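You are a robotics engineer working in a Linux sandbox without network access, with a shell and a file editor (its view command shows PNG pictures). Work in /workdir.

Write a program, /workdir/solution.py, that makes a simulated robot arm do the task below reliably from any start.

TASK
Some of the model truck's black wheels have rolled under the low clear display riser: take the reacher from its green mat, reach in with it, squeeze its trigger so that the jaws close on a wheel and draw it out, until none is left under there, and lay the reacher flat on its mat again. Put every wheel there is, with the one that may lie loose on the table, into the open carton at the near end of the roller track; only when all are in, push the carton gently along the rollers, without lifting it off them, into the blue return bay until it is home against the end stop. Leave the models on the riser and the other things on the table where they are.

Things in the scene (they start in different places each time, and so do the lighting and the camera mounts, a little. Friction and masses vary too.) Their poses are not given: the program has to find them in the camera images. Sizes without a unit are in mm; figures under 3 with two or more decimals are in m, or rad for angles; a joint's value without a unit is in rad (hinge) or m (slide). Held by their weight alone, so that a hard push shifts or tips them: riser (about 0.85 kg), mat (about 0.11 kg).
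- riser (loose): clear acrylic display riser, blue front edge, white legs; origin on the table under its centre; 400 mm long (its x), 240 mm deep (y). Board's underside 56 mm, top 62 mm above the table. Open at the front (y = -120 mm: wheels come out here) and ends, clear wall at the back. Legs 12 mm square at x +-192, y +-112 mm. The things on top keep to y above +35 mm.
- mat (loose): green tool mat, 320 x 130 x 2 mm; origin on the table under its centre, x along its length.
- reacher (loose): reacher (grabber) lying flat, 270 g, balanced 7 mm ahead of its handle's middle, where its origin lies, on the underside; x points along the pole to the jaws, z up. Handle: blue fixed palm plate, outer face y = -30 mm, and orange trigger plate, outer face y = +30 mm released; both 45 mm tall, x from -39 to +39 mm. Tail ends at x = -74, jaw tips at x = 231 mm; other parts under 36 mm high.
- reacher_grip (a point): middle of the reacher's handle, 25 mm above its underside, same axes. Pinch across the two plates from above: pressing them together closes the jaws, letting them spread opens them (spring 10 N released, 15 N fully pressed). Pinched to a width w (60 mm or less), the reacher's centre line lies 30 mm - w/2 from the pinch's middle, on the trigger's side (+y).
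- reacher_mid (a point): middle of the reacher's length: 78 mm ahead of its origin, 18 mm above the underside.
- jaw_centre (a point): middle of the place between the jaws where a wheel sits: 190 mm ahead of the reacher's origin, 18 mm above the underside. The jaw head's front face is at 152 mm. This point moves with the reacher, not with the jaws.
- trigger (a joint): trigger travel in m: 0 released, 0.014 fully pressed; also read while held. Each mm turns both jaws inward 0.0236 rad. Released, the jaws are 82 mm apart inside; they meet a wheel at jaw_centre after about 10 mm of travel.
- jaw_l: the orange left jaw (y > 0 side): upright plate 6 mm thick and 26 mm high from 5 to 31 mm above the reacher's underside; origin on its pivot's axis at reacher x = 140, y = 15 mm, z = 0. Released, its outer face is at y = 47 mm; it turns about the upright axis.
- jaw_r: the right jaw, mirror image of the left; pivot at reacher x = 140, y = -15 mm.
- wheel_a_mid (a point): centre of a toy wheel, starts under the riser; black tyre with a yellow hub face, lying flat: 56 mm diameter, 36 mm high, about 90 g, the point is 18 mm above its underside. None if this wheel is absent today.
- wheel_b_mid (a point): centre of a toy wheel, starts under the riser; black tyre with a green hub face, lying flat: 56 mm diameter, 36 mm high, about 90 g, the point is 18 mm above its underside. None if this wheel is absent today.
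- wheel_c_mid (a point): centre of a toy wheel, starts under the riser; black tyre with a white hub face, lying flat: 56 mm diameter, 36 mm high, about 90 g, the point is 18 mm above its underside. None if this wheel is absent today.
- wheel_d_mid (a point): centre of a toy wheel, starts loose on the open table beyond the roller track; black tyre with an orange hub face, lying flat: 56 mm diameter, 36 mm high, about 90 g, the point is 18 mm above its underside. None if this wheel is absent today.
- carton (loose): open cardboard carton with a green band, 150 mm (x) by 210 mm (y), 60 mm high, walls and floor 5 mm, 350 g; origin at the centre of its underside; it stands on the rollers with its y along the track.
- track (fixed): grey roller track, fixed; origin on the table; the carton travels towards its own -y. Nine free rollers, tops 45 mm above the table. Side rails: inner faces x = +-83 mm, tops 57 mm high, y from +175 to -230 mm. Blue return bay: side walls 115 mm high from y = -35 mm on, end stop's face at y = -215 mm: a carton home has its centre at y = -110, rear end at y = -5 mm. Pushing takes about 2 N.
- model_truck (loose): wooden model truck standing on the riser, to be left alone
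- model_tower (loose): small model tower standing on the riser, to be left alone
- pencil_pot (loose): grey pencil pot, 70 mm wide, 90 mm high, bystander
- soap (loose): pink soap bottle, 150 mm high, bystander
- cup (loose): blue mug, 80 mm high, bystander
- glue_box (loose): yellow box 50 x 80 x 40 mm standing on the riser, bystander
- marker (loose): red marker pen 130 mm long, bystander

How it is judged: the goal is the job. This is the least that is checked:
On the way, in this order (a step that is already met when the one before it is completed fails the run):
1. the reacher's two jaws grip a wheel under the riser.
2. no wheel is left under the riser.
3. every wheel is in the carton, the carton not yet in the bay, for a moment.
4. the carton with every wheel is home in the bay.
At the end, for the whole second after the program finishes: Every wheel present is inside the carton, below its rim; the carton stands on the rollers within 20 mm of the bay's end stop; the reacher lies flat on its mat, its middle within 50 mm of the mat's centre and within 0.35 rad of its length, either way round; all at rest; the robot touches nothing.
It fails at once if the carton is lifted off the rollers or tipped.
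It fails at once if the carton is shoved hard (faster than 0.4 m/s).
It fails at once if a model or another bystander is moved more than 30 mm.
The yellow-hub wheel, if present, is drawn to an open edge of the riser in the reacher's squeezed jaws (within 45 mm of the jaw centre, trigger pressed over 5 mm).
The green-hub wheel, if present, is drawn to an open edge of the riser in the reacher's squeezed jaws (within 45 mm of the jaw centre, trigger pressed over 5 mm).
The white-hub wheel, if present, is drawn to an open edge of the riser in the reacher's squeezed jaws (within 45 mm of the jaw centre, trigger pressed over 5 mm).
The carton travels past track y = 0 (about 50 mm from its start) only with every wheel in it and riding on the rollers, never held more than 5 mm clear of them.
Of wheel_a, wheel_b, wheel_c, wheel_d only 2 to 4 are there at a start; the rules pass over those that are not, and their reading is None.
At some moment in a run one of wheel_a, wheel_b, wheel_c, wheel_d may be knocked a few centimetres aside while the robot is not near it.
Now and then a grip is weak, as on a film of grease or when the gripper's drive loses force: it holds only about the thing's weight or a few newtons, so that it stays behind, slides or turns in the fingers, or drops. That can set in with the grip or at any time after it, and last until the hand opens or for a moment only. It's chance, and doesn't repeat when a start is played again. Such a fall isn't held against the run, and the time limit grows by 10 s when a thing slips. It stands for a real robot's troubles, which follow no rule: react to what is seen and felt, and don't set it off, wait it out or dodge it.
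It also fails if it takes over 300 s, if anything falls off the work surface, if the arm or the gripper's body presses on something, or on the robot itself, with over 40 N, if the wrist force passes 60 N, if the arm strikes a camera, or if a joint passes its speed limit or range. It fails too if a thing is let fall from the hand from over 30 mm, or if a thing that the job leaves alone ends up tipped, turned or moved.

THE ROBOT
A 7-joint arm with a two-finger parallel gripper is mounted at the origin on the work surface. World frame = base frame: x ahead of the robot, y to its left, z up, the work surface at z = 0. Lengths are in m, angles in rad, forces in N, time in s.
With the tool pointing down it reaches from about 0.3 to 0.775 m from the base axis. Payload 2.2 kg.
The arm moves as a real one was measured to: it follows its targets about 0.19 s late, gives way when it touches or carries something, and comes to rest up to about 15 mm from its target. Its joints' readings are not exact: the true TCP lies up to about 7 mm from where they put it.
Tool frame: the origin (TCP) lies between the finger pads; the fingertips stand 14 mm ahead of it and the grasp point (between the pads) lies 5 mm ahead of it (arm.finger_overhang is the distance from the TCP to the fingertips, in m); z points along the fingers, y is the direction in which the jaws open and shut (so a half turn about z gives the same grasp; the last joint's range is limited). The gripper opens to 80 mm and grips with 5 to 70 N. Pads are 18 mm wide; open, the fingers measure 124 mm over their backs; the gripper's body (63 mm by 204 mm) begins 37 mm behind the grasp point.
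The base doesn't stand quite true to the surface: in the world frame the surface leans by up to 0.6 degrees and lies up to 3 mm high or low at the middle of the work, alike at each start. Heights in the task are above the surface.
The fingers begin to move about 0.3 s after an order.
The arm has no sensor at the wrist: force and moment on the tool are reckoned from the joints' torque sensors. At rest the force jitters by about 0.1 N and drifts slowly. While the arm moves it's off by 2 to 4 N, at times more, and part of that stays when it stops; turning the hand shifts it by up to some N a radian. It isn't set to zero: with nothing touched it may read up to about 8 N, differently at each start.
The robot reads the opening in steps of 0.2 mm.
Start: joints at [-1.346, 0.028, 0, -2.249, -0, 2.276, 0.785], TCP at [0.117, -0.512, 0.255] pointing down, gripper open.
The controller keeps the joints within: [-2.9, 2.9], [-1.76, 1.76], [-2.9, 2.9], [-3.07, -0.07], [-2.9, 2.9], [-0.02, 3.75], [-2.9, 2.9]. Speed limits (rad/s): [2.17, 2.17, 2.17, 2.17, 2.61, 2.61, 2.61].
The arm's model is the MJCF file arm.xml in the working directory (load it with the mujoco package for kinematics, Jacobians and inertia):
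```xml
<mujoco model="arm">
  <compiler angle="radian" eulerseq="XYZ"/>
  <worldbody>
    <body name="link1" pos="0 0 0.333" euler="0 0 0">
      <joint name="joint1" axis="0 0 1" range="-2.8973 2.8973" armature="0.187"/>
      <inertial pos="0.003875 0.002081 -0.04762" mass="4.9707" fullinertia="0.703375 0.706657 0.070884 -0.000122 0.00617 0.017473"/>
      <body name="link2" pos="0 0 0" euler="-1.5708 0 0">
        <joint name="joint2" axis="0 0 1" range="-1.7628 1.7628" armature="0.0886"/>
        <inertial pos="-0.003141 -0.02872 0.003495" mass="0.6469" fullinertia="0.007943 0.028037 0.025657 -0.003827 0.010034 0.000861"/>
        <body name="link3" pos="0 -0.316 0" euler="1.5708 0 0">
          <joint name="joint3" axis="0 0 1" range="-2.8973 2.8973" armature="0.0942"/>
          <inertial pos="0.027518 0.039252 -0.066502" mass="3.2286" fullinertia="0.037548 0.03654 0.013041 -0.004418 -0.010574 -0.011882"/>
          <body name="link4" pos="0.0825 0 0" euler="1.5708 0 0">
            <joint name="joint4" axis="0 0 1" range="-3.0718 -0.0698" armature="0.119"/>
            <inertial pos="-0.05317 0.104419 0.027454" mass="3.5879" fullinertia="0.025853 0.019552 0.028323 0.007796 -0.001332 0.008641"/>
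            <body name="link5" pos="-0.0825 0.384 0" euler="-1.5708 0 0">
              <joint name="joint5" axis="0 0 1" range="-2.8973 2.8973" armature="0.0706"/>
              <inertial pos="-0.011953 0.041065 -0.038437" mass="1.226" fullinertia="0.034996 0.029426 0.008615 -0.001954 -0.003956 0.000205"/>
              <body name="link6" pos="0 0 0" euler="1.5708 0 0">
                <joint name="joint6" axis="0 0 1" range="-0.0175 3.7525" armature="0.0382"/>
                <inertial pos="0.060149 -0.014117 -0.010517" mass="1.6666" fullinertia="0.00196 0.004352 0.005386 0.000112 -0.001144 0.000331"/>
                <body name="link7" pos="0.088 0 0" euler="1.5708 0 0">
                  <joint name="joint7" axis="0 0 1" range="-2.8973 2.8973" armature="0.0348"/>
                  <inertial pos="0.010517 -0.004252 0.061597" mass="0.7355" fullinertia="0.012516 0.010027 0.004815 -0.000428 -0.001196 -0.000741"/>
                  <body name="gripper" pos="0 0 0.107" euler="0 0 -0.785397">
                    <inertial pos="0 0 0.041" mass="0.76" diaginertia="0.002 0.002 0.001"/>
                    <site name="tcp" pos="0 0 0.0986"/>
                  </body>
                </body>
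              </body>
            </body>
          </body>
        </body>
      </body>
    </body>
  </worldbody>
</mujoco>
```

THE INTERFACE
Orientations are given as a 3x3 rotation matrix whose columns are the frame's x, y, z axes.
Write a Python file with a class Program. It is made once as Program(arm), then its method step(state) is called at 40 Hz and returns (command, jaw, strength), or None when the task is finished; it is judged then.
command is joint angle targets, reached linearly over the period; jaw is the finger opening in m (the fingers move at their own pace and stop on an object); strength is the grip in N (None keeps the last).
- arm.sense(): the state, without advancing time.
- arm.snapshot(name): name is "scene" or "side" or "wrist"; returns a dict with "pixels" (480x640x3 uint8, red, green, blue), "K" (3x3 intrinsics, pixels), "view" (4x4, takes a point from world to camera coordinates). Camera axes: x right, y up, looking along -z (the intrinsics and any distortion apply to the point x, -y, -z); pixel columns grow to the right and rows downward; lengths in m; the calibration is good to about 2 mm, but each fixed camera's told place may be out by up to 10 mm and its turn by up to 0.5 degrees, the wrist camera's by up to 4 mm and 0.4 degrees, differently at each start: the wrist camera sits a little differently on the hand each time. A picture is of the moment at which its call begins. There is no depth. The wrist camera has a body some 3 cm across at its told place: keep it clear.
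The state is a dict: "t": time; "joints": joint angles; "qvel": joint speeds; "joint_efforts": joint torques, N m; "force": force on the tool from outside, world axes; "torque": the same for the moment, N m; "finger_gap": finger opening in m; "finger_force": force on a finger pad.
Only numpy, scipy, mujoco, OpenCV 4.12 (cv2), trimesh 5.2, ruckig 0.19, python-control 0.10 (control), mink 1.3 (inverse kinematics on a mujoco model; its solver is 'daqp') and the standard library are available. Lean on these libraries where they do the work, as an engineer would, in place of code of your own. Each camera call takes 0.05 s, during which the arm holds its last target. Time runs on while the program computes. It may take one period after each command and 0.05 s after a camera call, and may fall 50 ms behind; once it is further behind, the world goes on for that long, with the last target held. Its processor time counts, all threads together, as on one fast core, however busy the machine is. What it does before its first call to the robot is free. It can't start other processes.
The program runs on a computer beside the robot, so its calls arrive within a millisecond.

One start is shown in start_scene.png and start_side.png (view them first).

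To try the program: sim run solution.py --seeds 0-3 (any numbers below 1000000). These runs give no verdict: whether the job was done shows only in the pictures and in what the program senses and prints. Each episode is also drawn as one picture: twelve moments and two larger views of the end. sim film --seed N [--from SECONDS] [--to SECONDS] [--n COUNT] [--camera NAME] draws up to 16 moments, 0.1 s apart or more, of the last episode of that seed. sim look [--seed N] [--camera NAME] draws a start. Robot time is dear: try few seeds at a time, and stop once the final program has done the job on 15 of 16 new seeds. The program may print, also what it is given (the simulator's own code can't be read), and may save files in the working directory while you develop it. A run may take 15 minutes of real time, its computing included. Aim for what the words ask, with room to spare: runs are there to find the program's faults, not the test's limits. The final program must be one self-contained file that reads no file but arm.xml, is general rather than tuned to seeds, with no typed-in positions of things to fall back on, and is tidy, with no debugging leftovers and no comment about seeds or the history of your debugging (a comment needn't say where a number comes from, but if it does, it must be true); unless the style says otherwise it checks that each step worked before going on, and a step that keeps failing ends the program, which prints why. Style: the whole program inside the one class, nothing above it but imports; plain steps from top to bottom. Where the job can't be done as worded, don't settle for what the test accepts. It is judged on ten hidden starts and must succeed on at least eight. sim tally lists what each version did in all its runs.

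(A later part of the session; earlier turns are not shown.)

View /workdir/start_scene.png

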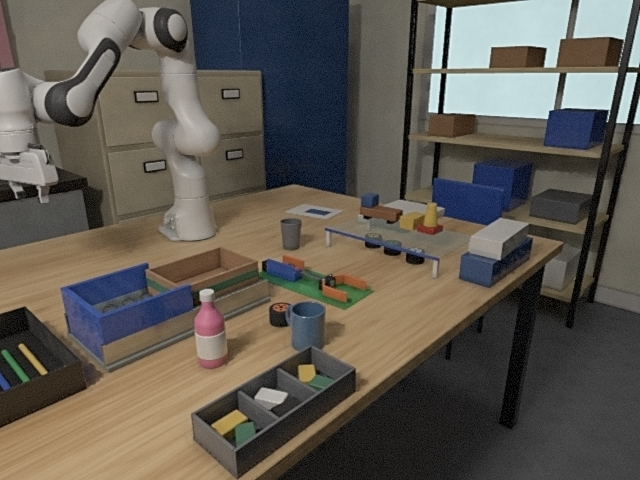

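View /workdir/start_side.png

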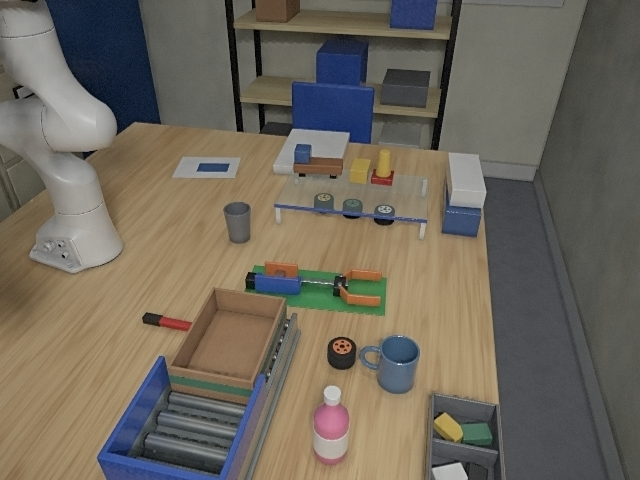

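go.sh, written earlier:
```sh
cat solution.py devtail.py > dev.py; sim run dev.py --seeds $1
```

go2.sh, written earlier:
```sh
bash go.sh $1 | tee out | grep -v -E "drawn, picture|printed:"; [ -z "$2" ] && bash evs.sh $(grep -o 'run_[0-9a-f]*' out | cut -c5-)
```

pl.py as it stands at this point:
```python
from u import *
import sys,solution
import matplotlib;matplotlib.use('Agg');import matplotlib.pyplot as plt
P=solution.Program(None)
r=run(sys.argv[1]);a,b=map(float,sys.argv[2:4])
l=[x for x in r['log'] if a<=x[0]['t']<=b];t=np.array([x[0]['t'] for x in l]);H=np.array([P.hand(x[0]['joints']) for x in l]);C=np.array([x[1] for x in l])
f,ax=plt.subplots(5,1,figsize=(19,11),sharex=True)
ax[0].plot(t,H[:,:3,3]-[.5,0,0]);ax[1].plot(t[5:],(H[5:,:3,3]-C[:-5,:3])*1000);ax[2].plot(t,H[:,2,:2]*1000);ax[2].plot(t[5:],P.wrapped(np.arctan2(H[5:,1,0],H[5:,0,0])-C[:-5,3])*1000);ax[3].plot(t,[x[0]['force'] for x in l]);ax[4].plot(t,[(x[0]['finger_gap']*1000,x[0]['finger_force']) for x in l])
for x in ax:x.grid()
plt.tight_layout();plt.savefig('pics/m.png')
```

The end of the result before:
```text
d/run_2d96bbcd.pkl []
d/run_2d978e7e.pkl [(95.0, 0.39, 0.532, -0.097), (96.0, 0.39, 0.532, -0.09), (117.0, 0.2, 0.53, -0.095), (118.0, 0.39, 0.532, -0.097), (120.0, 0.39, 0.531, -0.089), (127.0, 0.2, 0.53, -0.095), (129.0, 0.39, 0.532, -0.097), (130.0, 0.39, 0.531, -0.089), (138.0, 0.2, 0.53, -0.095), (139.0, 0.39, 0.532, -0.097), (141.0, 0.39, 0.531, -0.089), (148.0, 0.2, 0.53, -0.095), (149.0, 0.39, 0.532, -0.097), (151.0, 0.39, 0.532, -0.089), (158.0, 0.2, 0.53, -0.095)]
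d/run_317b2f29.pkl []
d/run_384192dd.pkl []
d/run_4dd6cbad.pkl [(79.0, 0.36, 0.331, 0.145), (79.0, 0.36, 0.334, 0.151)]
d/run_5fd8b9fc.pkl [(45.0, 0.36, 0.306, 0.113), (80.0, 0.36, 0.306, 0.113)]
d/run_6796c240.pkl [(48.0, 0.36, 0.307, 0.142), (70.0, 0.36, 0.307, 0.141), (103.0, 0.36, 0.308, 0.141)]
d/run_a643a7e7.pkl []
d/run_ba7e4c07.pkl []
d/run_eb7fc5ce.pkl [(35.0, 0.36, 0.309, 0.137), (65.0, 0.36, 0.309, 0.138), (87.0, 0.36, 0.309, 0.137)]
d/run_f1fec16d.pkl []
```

```bash
cd /workdir; cat > ends.py <<'E'
import sys,re,cv2,numpy as np
ims=[]
for f in re.findall(r'/workdir/pics/film\S+png',open(sys.argv[1]).read()):
    im=cv2.resize(cv2.imread(f)[675:],None,fx=.8,fy=.8,interpolation=cv2.INTER_AREA);cv2.putText(im,f.split('_')[-1],(5,50),0,1,(0,0,255),2);ims.append(im)
if len(ims)%2: ims.append(ims[0]*0)
cv2.imwrite('pics/m.png',np.vstack([np.hstack(ims[i:i+2]) for i in range(0,len(ims),2)]))
E
sim run solution.py --seeds 100-103 > o1; sim run solution.py --seeds 104-107 >> o1; grep -v -E "drawn|printed" o1; python ends.py o1
```

View /workdir/pics/m.png

```text
seed 100: ran (139.75 s, 4.65 s of it while the program computed)
  peaks (forces smoothed over 0.04 s; joint_speed as a share of its limit): {'wrist_N': 9.37, 'joint_speed': 0.58}
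    Wheels: 2 under the riser, 0 loose.
    44 s, drawing the wheels out: the wheel has moved since it was seen
    Done at 138 s: 2 wheels in the carton, carton home.
seed 101: ran (147.26 s, 5.03 s of it while the program computed)
  peaks (forces smoothed over 0.04 s; joint_speed as a share of its limit): {'wrist_N': 8.84, 'joint_speed': 0.63}
    Wheels: 1 under the riser, 1 loose.
    57 s, boxing the wheels: the grip gave way
    88 s, boxing the wheels: the grip gave way
    105 s, boxing the wheels: the grip gave way
    Done at 146 s: 2 wheels in the carton, carton home.
seed 102: ran (155.47 s, 4.58 s of it while the program computed)
  peaks (forces smoothed over 0.04 s; joint_speed as a share of its limit): {'wrist_N': 9.12, 'joint_speed': 0.61}
    Wheels: 3 under the riser, 0 loose.
    34 s, drawing the wheels out: the wheel has moved since it was seen
    Done at 154 s: 3 wheels in the carton, carton home.
seed 103: ran (16.97 s, 1.04 s of it while the program computed)
  peaks (forces smoothed over 0.04 s; joint_speed as a share of its limit): {'wrist_N': 1.39, 'joint_speed': 0.56}
    Giving up at 15 s: cannot see the reacher's handle
4 run
seed 104: ran (195.26 s, 6.48 s of it while the program computed)
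  peaks (forces smoothed over 0.04 s; joint_speed as a share of its limit): {'wrist_N': 8.08, 'joint_speed': 0.62}
    Wheels: 3 under the riser, 1 loose.
    140 s, boxing the wheels: the grip gave way
    Done at 194 s: 4 wheels in the carton, carton home.
seed 105: ran (155.18 s, 5.11 s of it while the program computed)
  peaks (forces smoothed over 0.04 s; joint_speed as a share of its limit): {'wrist_N': 12.1, 'joint_speed': 0.67}
    Wheels: 2 under the riser, 1 loose.
    45 s, drawing the wheels out: the wheel has moved since it was seen
    Done at 154 s: 3 wheels in the carton, carton home.
seed 106: ran (4.51 s, 0.06 s of it while the program computed)
  peaks (forces smoothed over 0.04 s; joint_speed as a share of its limit): {'wrist_N': 1.53, 'joint_speed': 0.62}
    Giving up at 3 s: cannot make out the return bay
seed 107: ran (109.79 s, 3.97 s of it while the program computed)
  peaks (forces smoothed over 0.04 s; joint_speed as a share of its limit): {'wrist_N': 8.62, 'joint_speed': 0.7}
    Wheels: 2 under the riser, 0 loose.
    Done at 108 s: 2 wheels in the carton, carton home.
4 run
```

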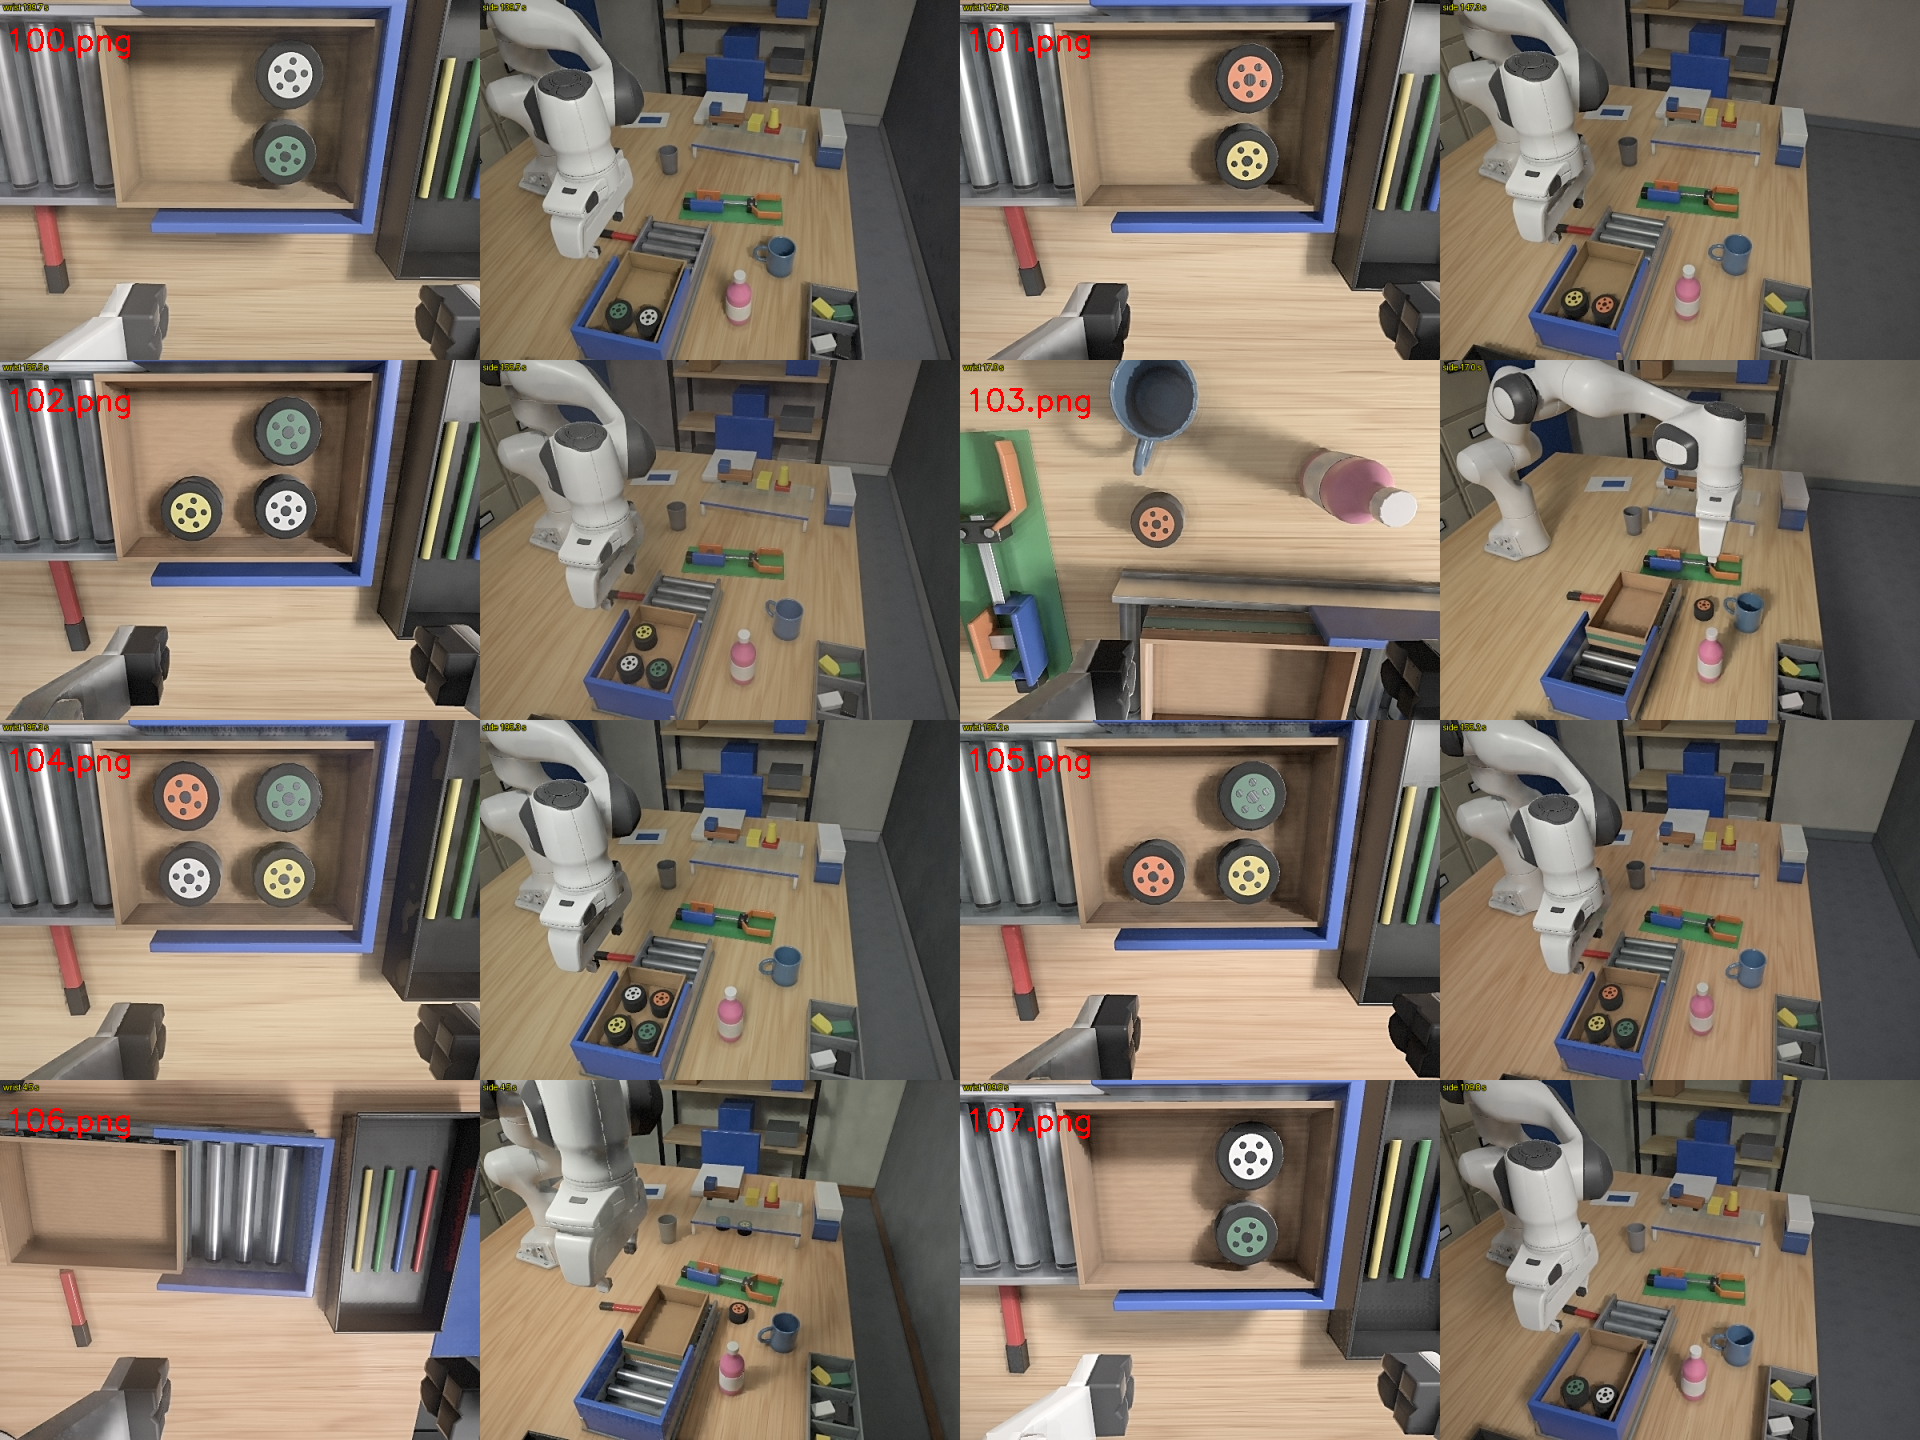

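```bash
cd /workdir; cat > svtail.py <<'E'

Dev=Program
class Program(Dev):
    def job(s):
        s.ik.update(s.state["joints"] + s.JOINT_ZERO);s.pose=s.measured_pose()
        yield from s.survey()
        yield from s.look_at_carton()
        yield from s.look_at_reacher()
E
cat solution.py devtail.py svtail.py > sv.py; sim run sv.py --seeds 103,106,20-29 | grep -E "^seed.*ran|Wheels|Giv|d/run|Error" | cut -c1-90 | tee osv | paste - - -
```

```text
seed 103: ran (17.32 s, 1.39 s of it while the program computed)	    Giving up at 15 s: cannot see the reacher's handle	    d/run_a6b901b8.pkl
seed 106: ran (4.45 s)	    Giving up at 3 s: cannot make out the return bay	    d/run_9fd341fc.pkl
seed 20: ran (20.78 s, 2.01 s of it while the program computed)	    Wheels: 3 under the riser, 0 loose.	    d/run_1ba7285e.pkl
seed 21: ran (21.07 s, 2.25 s of it while the program computed)	    Wheels: 2 under the riser, 0 loose.	    d/run_d2852b75.pkl
seed 22: ran (20.7 s, 1.82 s of it while the program computed)	    Wheels: 2 under the riser, 1 loose.	    d/run_c85b8b3d.pkl
seed 23: ran (20.87 s, 2.05 s of it while the program computed)	    Wheels: 2 under the riser, 1 loose.	    d/run_51fad33d.pkl
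seed 24: ran (20.99 s, 2.37 s of it while the program computed)	    Wheels: 3 under the riser, 1 loose.	    d/run_22019232.pkl
seed 25: ran (1.42 s, 0.07 s of it while the program computed)	    Giving up at 0 s: cannot see the riser's front edge	    d/run_328c9143.pkl
seed 26: ran (21.22 s, 2.45 s of it while the program computed)	    Wheels: 1 under the riser, 1 loose.	    d/run_53138bf7.pkl
seed 27: ran (20.95 s, 2.2 s of it while the program computed)	    Wheels: 2 under the riser, 1 loose.	    d/run_0982483b.pkl
seed 28: ran (21.11 s, 2.28 s of it while the program computed)	    Wheels: 1 under the riser, 1 loose.	    d/run_867d2c52.pkl
seed 29: ran (1.35 s)	    Giving up at 0 s: cannot make out the mat	    d/run_3c1a2373.pkl
```

```bash
cd /workdir; cat -n solution.py | sed -n 1,470p
```

```bash
cd /workdir; cat -n solution.py | sed -n 470,900p
```

```bash
cd /workdir; cat u.py ed.py devtail.py svtail.py go.sh go2.sh ex0.py ends.py; cat d/list; sim tally | tail -30
```

```text
     1	import collections
     2	import itertools
     3	
     4	import cv2
     5	import mink
     6	import mujoco
     7	import numpy as np
     8	import ruckig
     9	from scipy.optimize import least_squares
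    10	from scipy.spatial.transform import Rotation
    11	
    12	
    13	class Program:
    14	    """Fetches the wheels from under the riser with the reacher, boxes them, and sends the carton home.
    15	
    16	    Everything is reckoned in the table's frame (z = 0 on the surface). A thing's pose is (x, y, yaw);
    17	    the hand always points down, and its pose is (x, y, z, yaw).
    18	    """
    19	
    20	    class Trouble(Exception):
    21	        """A step did not work out; the job looks again and retries."""
    22	
    23	    TICK = 0.025
    24	    LAG_TICKS = 5
    25	    # A spring model of how the arm follows its targets, checked against logged moves.
    26	    JOINT_STIFFNESS = np.array([40, 30, 50, 25, 35, 25, 10])
    27	    JOINT_DAMPING = np.array([4, 6, 5, 5, 3, 2, 1])
    28	    JOINT_FRICTION = np.array([0.75, 0.95, 0.95, 0.7, 0.5, 0.7, 0.31])
    29	    HAND_STIFFNESS = np.repeat([400, 15], 3)
    30	    HAND_DAMPING = np.repeat([37, 2], 3)
    31	    SAG = 3.2  # newtons of the hand's weight that the arm does not make up for
    32	    # This arm's joint zero errors and the table's lean and height under its base,
    33	    # fitted to wrist camera pictures from many poses.
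    34	    JOINT_ZERO = np.array([0.0, 0.0074, 0.0040, 0.0047, 0.0265, -0.0113, -0.0169])
    35	    TABLE_LEAN = (-0.0018, -0.0018, 0.0)
    36	    TABLE_DROP = 0.0017
    37	
    38	    REACH = 0.775
    39	    CLEAR_Z = 0.18  # TCP height that clears everything on the table
    40	    GRIP_Z = 0.032  # TCP height above the underside of the wheel or reacher it holds
    41	    OPEN = 0.08
    42	
    43	    BALANCE = 0.007  # the reacher is pinched at its balance point
    44	    MIDDLE = 0.078
    45	    JAW_AHEAD = 0.190 - BALANCE  # from the pinch to the jaw centre
    46	    HOLD_GAP = 0.0592  # holds the reacher with its jaws open
    47	    EMPTY_GAP = 0.0466  # squeezed to less than this, the jaws hold nothing
    48	    SKIM = 0.007  # the reacher's height under the riser
    49	    HOP = 0.050  # the reacher's height over wheels
    50	    PORCH = -0.070  # where wheels are left, as depth under the riser's edge
    51	
    52	    WHEEL_R = 0.028
    53	    WHEEL_H = 0.036
    54	    PICK_GAP = 0.072
    55	    RELEASE_GAP = 0.064
    56	    CARTON_FLOOR = 0.050
    57	    CARTON_RIM = 0.105
    58	    CARTON_HOME = -0.110
    59	
    60	    def __init__(self, arm):
    61	        cv2.setNumThreads(1)
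    62	        self.arm = arm
    63	        self.model = mujoco.MjModel.from_xml_path("arm.xml")
    64	        self.data = mujoco.MjData(self.model)
    65	        self.ik = mink.Configuration(self.model)
    66	        self.tcp_task = mink.FrameTask("tcp", "site", 1.0, 1.0, lm_damping=1e-6)
    67	        self.elbow_task = mink.PostureTask(self.model, cost=[0, 0, 0.02, 0, 0, 0, 0])
    68	        self.elbow_task.set_target(np.zeros(7))
    69	        self.base = self.rigid(Rotation.from_rotvec(self.TABLE_LEAN), (0, 0, self.TABLE_DROP))
    70	        self.targets = collections.deque(maxlen=self.LAG_TICKS + 1)
    71	        self.forces = collections.deque(maxlen=4)
    72	        self.bias = np.zeros(7)
    73	        self.jaw, self.strength = self.OPEN, 20.0
    74	        self.mount = None
    75	        self.steps = self.job()
    76	
    77	    def step(self, state):
    78	        self.state = state
    79	        self.forces.append(state["force"])
    80	        try:
    81	            next(self.steps)
    82	        except StopIteration:
    83	            return None
    84	        except self.Trouble as why:
    85	            print(f"Giving up at {state['t']:.0f} s: {why}")
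    86	            return None
    87	        return self.servo(), self.jaw, self.strength
    88	
    89	    # ------------------------------------------------------------------ the job
    90	
    91	    def job(self):
    92	        self.ik.update(self.state["joints"] + self.JOINT_ZERO)
    93	        self.pose = self.measured_pose()
    94	        yield from self.survey()
    95	
    96	        failures = collections.Counter()
    97	        while True:
    98	            near_riser = [wheel for wheel in self.loose if self.within(self.riser, wheel)[1] > -0.375]
    99	            if self.under and (self.jaws_under_riser() or (self.reacher_on_mat() and not near_riser)):
   100	                name, work = "drawing the wheels out", self.use_reacher(self.under)
   101	            elif not self.reacher_on_mat():
   102	                name, work = "laying the reacher on its mat", self.use_reacher([])
   103	            elif self.loose:
   104	                name, work = "boxing the wheels", self.box_wheels(near_riser if self.under else self.loose)
   105	            else:
   106	                break
   107	            try:
   108	                yield from work
   109	            except self.Trouble as why:
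   110	                print(f"{self.state['t']:.0f} s, {name}: {why}")
   111	                failures[name] += 1
   112	                if failures[name] > 5:
   113	                    raise self.Trouble(f"{name} keeps failing ({why})")
   114	            yield from self.look_for_wheels()
   115	
   116	        yield from self.look_at_carton()
   117	        if len(self.boxed) < self.wheel_count:
   118	            raise self.Trouble(f"only {len(self.boxed)} of {self.wheel_count} wheels are in the carton, "
   119	                               "and the rest cannot be found")
   120	        yield from self.push_carton_home()
   121	        print(f"Done at {self.state['t']:.0f} s: {len(self.boxed)} wheels in the carton, carton home.")
   122	
   123	    def survey(self):
   124	        """Find things roughly with the side camera, then exactly with the wrist camera, calibrating it on the way."""
   125	        side = self.picture("side")
   126	        self.mat = self.find_mat(side)
   127	        self.riser = self.find_riser(side)
   128	        bay = self.find_bay_roughly(side)
   129	        for _ in range(3):
   130	            shots = [(yield from self.look(bay + (0.08, 0), 0.42, 0.0))]
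   131	            self.track, whole = self.find_track(shots[0])
   132	            if whole:
   133	                break
   134	            bay = self.at(self.track, (0, -0.130))
   135	        else:
   136	            raise self.Trouble("cannot make out the return bay")
   137	        shots += yield from self.sweep()
   138	        fixed = {name: self.picture(name) for name in ("side", "scene")}
   139	        for spot, z, yaw in ((self.at(self.riser, (-0.19, -0.05)), 0.32, 0.3),
   140	                             (self.at(self.mat, (-0.02, 0)), 0.20, -1.0),
   141	                             (self.at(self.mat, (0.10, 0)), 0.30, 0.0),
   142	                             (self.at(self.track, (0.28, 0.09)), 0.30, 0.0)):
   143	            shots.append((yield from self.look(spot, z, yaw)))
   144	        self.calibrate_wrist_camera(shots)
   145	
   146	        self.track = self.find_track(shots[0])[0]
   147	        self.mat = self.find_mat(shots[2])
   148	        self.riser = self.find_riser(shots[3])
   149	        self.reacher = self.find_reacher(shots[5], self.mat[:2])
   150	        self.carton = np.append(self.at(self.track, (0, 0.05)), self.track[2])  # where to look for it
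   151	        self.boxed, self.doubted = [], []
   152	        self.sort_wheels(shots[1:4], self.find_wheels)
   153	        side["camera"][:2, 3] += self.mat[:2] - self.find_mat(side)[:2]
   154	        self.bystanders = self.map_bystanders(shots + [side])
   155	        self.offsets = {name: self.camera_offset(shot) for name, shot in fixed.items()}
   156	        self.under += self.find_deep_wheel(fixed["side"])
   157	        self.scene_before = fixed["scene"]
   158	        self.wheel_count = len(self.under) + len(self.loose)
   159	        print(f"Wheels: {len(self.under)} under the riser, {len(self.loose)} loose.")
   160	
   161	    def sweep(self):
   162	        """Three wrist pictures that cover the table: beside the track, around the mat, under the riser."""
   163	        yaw = self.riser[2] + np.pi / 2
   164	        shots = []
   165	        for spot, z in ((self.at(self.track, (0.13, 0.20)), 0.39),
   166	                        (self.at(self.riser, (-0.01, -0.10)), 0.39),
   167	                        (self.at(self.riser, (0, 0.13)), 0.36)):
   168	            shots.append((yield from self.look(spot, z, yaw)))
   169	        return shots
   170	
   171	    def look_for_wheels(self):
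   172	        """Look the table over afresh, and for upturned wheels too if one is missing."""
   173	        shots = yield from self.sweep()
   174	        self.mat = self.find_mat(shots[1])
   175	        side = self.picture("side")
   176	        for find in (self.find_wheels, self.find_wheels_either_way_up):
   177	            self.sort_wheels(shots, find)
   178	            self.under += self.find_deep_wheel(side)
   179	            if len(self.under + self.loose + self.boxed) >= self.wheel_count:
   180	                break
   181	        self.scene_before = None if self.jaws_under_riser() else self.picture("scene")
   182	
   183	    # ------------------------------------------------------------------ the reacher
   184	
   185	    def use_reacher(self, wheels):
   186	        """Take the reacher from where it lies, draw these wheels out with it, and lay it on its mat."""
   187	        yield from self.take_reacher()
   188	        try:
   189	            yield from self.lift_reacher()
   190	            hitch = yield from self.draw_each_wheel(wheels)
   191	            yield from self.carry(self.hand_over_mat(), 0.25)
   192	        except self.Trouble:
   193	            yield from self.set_reacher_down()
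   194	            raise
   195	        yield from self.set_reacher_down()
   196	        if hitch or not self.reacher_on_mat():
   197	            raise self.Trouble(hitch or "the reacher is not square on its mat")
   198	
   199	    def draw_each_wheel(self, wheels):
   200	        """Draw the wheels out, farthest from the robot first; returns why it stopped early, if it did."""
   201	        waiting = sorted(wheels, key=lambda wheel: -self.within(self.riser, wheel)[0])
   202	        parked = []
   203	        while waiting:
   204	            plans = [self.plan_reach(wheel, self.loose + parked + waiting) for wheel in waiting]
   205	            choice = np.argmax([min(room, 0) for _, _, room in plans])
   206	            wheel, (entry, inside, room) = waiting.pop(choice), plans[choice]
   207	            if room < -0.002 and parked:
   208	                return "a wheel already drawn out is in the way"
   209	
   210	            yield from self.carry(self.hand_for(entry, self.HOP), 0.25)
   211	            if parked and self.tyre_missing(parked[-1]) > 0.35:
   212	                return "the wheel drawn out last has moved"
   213	            yield from self.carry(self.hand_for(entry, self.SKIM), 0.10)
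   214	            if self.seems_knocked(wheel):
   215	                yield from self.lift_reacher()
   216	                return "the wheel has moved since it was seen"
   217	
   218	            spot = self.parking_spot(entry, waiting, self.loose + parked)
   219	            drawn = yield from self.draw_wheel(entry, inside, spot)
   220	            yield from self.lift_reacher()
   221	            if not drawn:
   222	                return "the jaws closed on nothing"
   223	            parked.append(self.at(spot, (-0.005, 0.004)))
   224	
   225	    def draw_wheel(self, entry, inside, spot):
   226	        """Reach in, squeeze, draw the wheel out and slide it to its spot; returns whether the jaws held it."""
   227	        handle_passes_edge = self.within(self.riser, inside[:2])[1] > 0.125
   228	        goal = self.hand_for(inside, 0.004 if handle_passes_edge else self.SKIM)
   229	        yield from self.move(goal, 0.12, limit=5, held=self.holding_reacher)
   230	        gap = yield from self.grip(0.040, 28)
   231	        if gap > 0.056:
   232	            raise self.Trouble("the trigger would not squeeze")
   233	        caught = gap > self.EMPTY_GAP
   234	        for place in (entry, spot) if caught else (entry,):
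   235	            yield from self.move(self.hand_for(place, self.SKIM), 0.11, limit=14, held=self.squeezing_reacher)
   236	        caught &= self.state["finger_gap"] > self.EMPTY_GAP
   237	        yield from self.grip(self.HOLD_GAP, 20)
   238	        self.check_handle()
   239	        return caught
   240	
   241	    def plan_reach(self, wheel, wheels):
   242	        """The straight way in to a wheel with most room: the jaws' poses outside and inside, and that room."""
   243	        legs = [(self.at(self.riser, self.outline(u - 0.006, u + 0.006, 0.002, 0.014)), 0.056) for u in (-0.192, 0.192)]
   244	        obstacles = self.obstacles([other for other in wheels if other is not wheel], legs)
   245	        depth = self.within(self.riser, wheel)[1]
   246	        best = None
   247	        for angle, aside in itertools.product(np.linspace(-0.4, 0.4, 17), (0, -0.003, 0.003, -0.006, 0.006)):
   248	            yaw = self.riser[2] + np.pi / 2 + angle
   249	            line = (*self.at((*wheel, yaw), (0, aside)), yaw)
   250	            way = (depth - self.PORCH) / np.cos(angle)
   251	            short = max(0, (depth + 0.017 + 0.052 * abs(np.sin(angle))) / np.cos(angle) - self.JAW_AHEAD)
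   252	            hand = -self.JAW_AHEAD
   253	            room = self.room(obstacles, line, ((-way - 0.032, 0.041, 0.047, 0.0),  # jaws
   254	                                               (-way + hand - 0.081, hand + 0.045, 0.040, 0.0),  # handle
   255	                                               (-way + hand - 0.032, hand + 0.032 - short, 0.102, 0.060)))  # gripper
   256	            merit = min(room, 0.010) - 0.015 * abs(angle) - 0.6 * abs(aside) - 0.3 * short
   257	            if best is None or merit > best[0]:
   258	                best = merit, *(np.append(self.at(line, (-back, 0)), yaw) for back in (way, short)), room
   259	        return best[1:]
   260	
   261	    def parking_spot(self, entry, waiting, others):
   262	        """Where to leave a wheel: 0.1 m from those already out, and beyond the lanes of those still under."""
   263	        taken = [u for u, v in (self.within(self.riser, wheel) for wheel in others) if v > self.PORCH - 0.07]
   264	        lanes = [self.within(self.riser, wheel)[0] + 0.1 for wheel in waiting]
   265	        wanted = max([self.within(self.riser, entry[:2])[0], 0.1 * len(waiting)] + lanes)
   266	        u = max(min([wanted, 0.115] + [u - 0.096 for u in taken]), -0.085)
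   267	        return np.append(self.at(self.riser, (u, self.PORCH)), self.riser[2] + np.pi / 2)
   268	
   269	    def seems_knocked(self, wheel):
   270	        """A doubt is raised only once for a place, and not where the jaws hide the wheel."""
   271	        if (self.scene_before is None or self.within(self.riser, wheel)[1] < 0.045
   272	                or any(np.linalg.norm(wheel - other) < 0.008 for other in self.doubted)
   273	                or self.tyre_missing(wheel, self.scene_before) < 0.16):
   274	            return False
   275	        self.doubted.append(wheel)
   276	        return True
   277	
   278	    def take_reacher(self):
   279	        yield from self.look_at_reacher()
   280	        xy, yaw = self.at(self.reacher, (self.BALANCE, 0)), self.wrist_yaw(self.reacher, self.reacher[2])
   281	        yield from self.move((*xy, 0.085, yaw))
   282	        yield from self.settle()
   283	        try:
   284	            yield from self.move((*xy, self.GRIP_Z + 0.001, yaw), 0.08, limit=10)
   285	            yield from self.settle()
   286	            yield from self.grip(self.HOLD_GAP, 20)
   287	            self.handle_when_gripped = self.handle_edges()
   288	            if not self.holding_reacher():
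   289	                raise self.Trouble("no firm hold on the reacher's handle")
   290	        except self.Trouble:
   291	            yield from self.let_go(self.OPEN)
   292	            raise
   293	
   294	    def lift_reacher(self):
   295	        """Raise the reacher above the wheels, first backing its jaws out from under the riser."""
   296	        x, y, _, yaw = self.pose
   297	        overlap = self.within(self.riser, self.at((x, y, yaw), (self.JAW_AHEAD, 0)))[1] - self.PORCH
   298	        if overlap > 0.015:
   299	            yield from self.carry((x, y, self.GRIP_Z + self.SKIM, yaw), 0.10)
   300	            x, y = self.at((x, y, yaw), (-overlap, 0))
   301	            yield from self.carry((x, y, self.GRIP_Z + self.SKIM, yaw), 0.12)
   302	        yield from self.carry((x, y, self.GRIP_Z + self.HOP, yaw), 0.12)
   303	
   304	    def hand_over_mat(self):
   305	        """The hand pose that holds the reacher's middle over the mat's, its jaws away from the robot."""
   306	        xy = self.at(self.mat, (self.BALANCE - self.MIDDLE, 0))
   307	        return (*xy, self.GRIP_Z + self.HOP, self.mat[2])
   308	
   309	    def set_reacher_down(self):
   310	        """Lower the reacher where it is, let go of it and see how it lies."""
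   311	        x, y, _, yaw = self.pose
   312	        yield from self.lower(self.GRIP_Z + 0.001)
   313	        yield from self.let_go(self.OPEN)
   314	        self.reacher = np.append(self.at((x, y, yaw), (-self.BALANCE, 0)), yaw)
   315	        yield from self.look_at_reacher()
   316	
   317	    def carry(self, pose, speed):
   318	        """Move with the reacher in hand, feeling for it all the way and looking at it at the end."""
   319	        yield from self.move(pose, speed, limit=14, held=self.holding_reacher)
   320	        yield from self.settle(0.003)
   321	        self.check_handle()
   322	
   323	    def check_handle(self):
   324	        if self.handle_shift() > 11:
   325	            raise self.Trouble("the reacher has slipped in the fingers")
   326	
   327	    def holding_reacher(self):
   328	        return self.state["finger_gap"] > 0.055 and self.state["finger_force"] > 6
   329	
   330	    def squeezing_reacher(self):
   331	        return 0.044 < self.state["finger_gap"] < 0.056
   332	
   333	    def handle_shift(self):
   334	        """How far, in wrist camera pixels, the handle has moved since it was gripped."""
   335	        now = cv2.copyMakeBorder(self.handle_edges(), *[16] * 4, cv2.BORDER_CONSTANT)
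   336	        _, match, _, place = cv2.minMaxLoc(cv2.matchTemplate(now, self.handle_when_gripped, cv2.TM_CCOEFF_NORMED))
   337	        return 2 * np.linalg.norm(np.subtract(place, 16)) if match > 0.4 else np.inf
   338	
   339	    def handle_edges(self):
   340	        """The edges on and around the handle's blue and orange plates in the wrist picture, at half size."""
   341	        image = cv2.pyrDown(self.picture("wrist")["pixels"])
   342	        plates = self.blue(image) | (image[..., 0] > 1.55 * image[..., 1] + 4)
   343	        shade = np.log(image.astype(np.float32) + 10)
   344	        edges = np.linalg.norm(np.dstack([cv2.Sobel(shade, -1, 1, 0), cv2.Sobel(shade, -1, 0, 1)]), axis=2)
   345	        edges = cv2.GaussianBlur(np.clip(edges, 0.3, 1.5) - 0.3, (0, 0), 1)
   346	        return edges * cv2.dilate(plates.astype(np.uint8), np.ones((7, 7)))
   347	
   348	    def hand_for(self, jaws, height):
   349	        """The hand pose that gives the reacher's jaw centre a pose, with the reacher at a height."""
   350	        xy = self.at(jaws, (-self.JAW_AHEAD, 0))
   351	        return (*xy, self.GRIP_Z + height, self.wrist_yaw(xy, jaws[2]))
   352	
   353	    def reacher_on_mat(self):
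   354	        off_centre = np.linalg.norm(self.at(self.reacher, (self.MIDDLE, 0)) - self.mat[:2])
   355	        return off_centre < 0.035 and abs(np.sin(self.reacher[2] - self.mat[2])) < 0.22
   356	
   357	    def jaws_under_riser(self):
   358	        """There the reacher can only lie flat; anywhere else off the mat it might rest on a wheel."""
   359	        return self.within(self.riser, self.at(self.reacher, (0.22, 0)))[1] > 0
   360	
   361	    def look_at_reacher(self):
   362	        """Measure the reacher from straight above its handle."""
   363	        for _ in range(3):
   364	            expected = self.reacher
   365	            shot = yield from self.look(self.at(expected, (0.03, 0)), self.CLEAR_Z, expected[2])
   366	            try:
   367	                self.reacher = self.find_reacher(shot, expected[:2])
   368	            except self.Trouble:
   369	                shot = yield from self.look(self.mat[:2] + (0, 0.16), 0.40, self.riser[2] + np.pi / 2)
   370	                self.reacher = self.find_reacher(shot, expected[:2])
   371	                continue
   372	            if np.linalg.norm(self.at(self.reacher, (0.03, 0)) - self.at(expected, (0.03, 0))) < 0.02:
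   373	                return
   374	        raise self.Trouble("cannot make out how the reacher lies")
   375	
   376	    # ------------------------------------------------------------------ wheels and carton
   377	
   378	    def box_wheels(self, wheels):
   379	        yield from self.look_at_carton()
   380	        while wheels:
   381	            count = len(self.boxed)
   382	            wheel = max(wheels, key=lambda wheel: self.pick_yaw(wheel)[1])
   383	            wheels, self.loose = ([other for other in group if other is not wheel] for group in (wheels, self.loose))
   384	            yield from self.pick_wheel(wheel)
   385	            yield from self.place_wheel()
   386	            yield from self.look_at_carton()
   387	            if len(self.boxed) <= count:
   388	                raise self.Trouble("the wheel is not to be seen in the carton")
   389	
   390	    def pick_wheel(self, wheel):
   391	        shot = yield from self.look(wheel, self.CLEAR_Z + 0.02, self.pick_yaw(wheel)[0], back=0.04)
   392	        seen = self.find_wheels_either_way_up(shot, self.WHEEL_H, wheel, 0.11)
   393	        if not seen:
   394	            raise self.Trouble("the wheel is no longer where it was seen")
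   395	        wheel = min(seen, key=lambda w: np.linalg.norm(w - wheel))
   396	        yaw = self.pick_yaw(wheel)[0]
   397	        self.jaw = self.PICK_GAP
   398	        yield from self.move((*wheel, 0.13, yaw))
   399	        yield from self.settle()
   400	        try:
   401	            yield from self.move((*wheel, self.GRIP_Z, yaw), 0.12, limit=9)
   402	            yield from self.settle()
   403	            yield from self.grip(0.040, 30)
   404	            if not self.holding_wheel():
   405	                raise self.Trouble("no firm hold on the wheel")
   406	            yield from self.move((*wheel, self.CARTON_RIM + self.GRIP_Z + 0.022, yaw), 0.25, held=self.holding_wheel)
   407	        except self.Trouble:
   408	            yield from self.wait(0.4)
   409	            if self.state["finger_gap"] > 0.045:
   410	                yield from self.lower(self.GRIP_Z + 0.002)
   411	            yield from self.let_go(self.PICK_GAP)
   412	            raise
   413	
   414	    def place_wheel(self):
   415	        source = self.pose
   416	        xy, yaw = self.place_in_carton()
   417	        yield from self.move((*xy, self.pose[2], yaw))
   418	        yield from self.settle()
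   419	        if self.state["finger_gap"] < 0.045:
   420	            yield from self.let_go(self.OPEN)
   421	            raise self.Trouble("the wheel fell on the way to the carton")
   422	        yield from self.lower(self.CARTON_FLOOR + self.GRIP_Z + 0.001)
   423	        if self.pose[2] > self.CARTON_FLOOR + self.GRIP_Z + 0.022:
   424	            yield from self.move((*xy, source[2], yaw), 0.2)
   425	            yield from self.move(source)
   426	            yield from self.lower(self.GRIP_Z + 0.001)
   427	            yield from self.let_go(self.PICK_GAP)
   428	            raise self.Trouble("the chosen place in the carton was not free")
   429	        yield from self.let_go(self.RELEASE_GAP)
   430	
   431	    def holding_wheel(self):
   432	        return self.state["finger_gap"] > 0.050 and self.state["finger_force"] > 12
   433	
   434	    def pick_yaw(self, wheel):
   435	        """The turn of the hand that leaves room all round for picking a wheel up, and that room."""
   436	        board_and_reacher = [(self.at(self.riser, self.outline(-0.200, 0.200, 0.0, 0.240)), 0.062),
   437	                             (self.at(self.reacher, self.outline(-0.074, 0.150, -0.030, 0.030)), 0.047),
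   438	                             (self.at(self.reacher, self.outline(0.150, 0.231, -0.047, 0.047)), 0.033)]
   439	        obstacles = self.obstacles([other for other in self.loose if other is not wheel], board_and_reacher)
   440	        obstacles = obstacles[np.linalg.norm(obstacles[:, :2] - wheel, axis=1) < 0.15]
   441	        bearing = np.arctan2(wheel[1], wheel[0])
   442	        yaws = bearing + np.arange(-1.8, 3.0, 0.05)
   443	        room = np.array([self.hand_room(obstacles, (*wheel, yaw), 0.0, self.PICK_GAP) for yaw in yaws])
   444	        best = np.argmax(np.minimum(room, 0.02) - 0.002 * abs(yaws - self.track[2]))
   445	        return yaws[best], room[best]
   446	
   447	    def place_in_carton(self):
   448	        """A free place for the next wheel, as near as may be to one of four that leave room for the rest."""
   449	        walls = self.obstacles()
   450	        walls = walls[np.linalg.norm(walls[:, :2] - self.carton[:2], axis=1) < 0.18]
   451	        slots = np.array([(-0.034, -0.042), (0.034, -0.042), (-0.034, 0.042), (0.034, 0.042)])
   452	        others = itertools.product(np.linspace(-0.038, 0.038, 17), np.linspace(-0.068, 0.068, 35))
   453	
   454	        def merit(place):
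   455	            room = min(0.004, self.hand_room(walls, place, self.CARTON_FLOOR, self.RELEASE_GAP))
   456	            for wheel in self.boxed:
   457	                offset = abs(self.within(place, wheel))
   458	                finger = np.linalg.norm(np.maximum(offset - (0.011, self.RELEASE_GAP / 2 + 0.015), 0))
   459	                # A finger that comes down on a neighbour only means a short drop, so it counts for less.
   460	                room = min(room, np.linalg.norm(offset) - 2 * self.WHEEL_R, max(finger - self.WHEEL_R, 0))
   461	            return round(room - 0.02 * np.linalg.norm(slots - self.within(self.carton, place[:2]), axis=1).min(), 6)
   462	
   463	        best = max((np.append(self.at(self.carton, spot), self.carton[2] + turn)
   464	                    for spot in [*slots, *others] for turn in (0.0, np.pi / 2)), key=merit)
   465	        return best[:2], best[2]
   466	
   467	    def look_at_carton(self):
   468	        shot = yield from self.look(self.at(self.carton, (0.045, 0)), 0.30, self.track[2])
   469	        self.carton = self.find_carton(shot)
   470	        seen = self.find_wheels_either_way_up(shot, self.CARTON_FLOOR + self.WHEEL_H, self.carton[:2], 0.15)
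```

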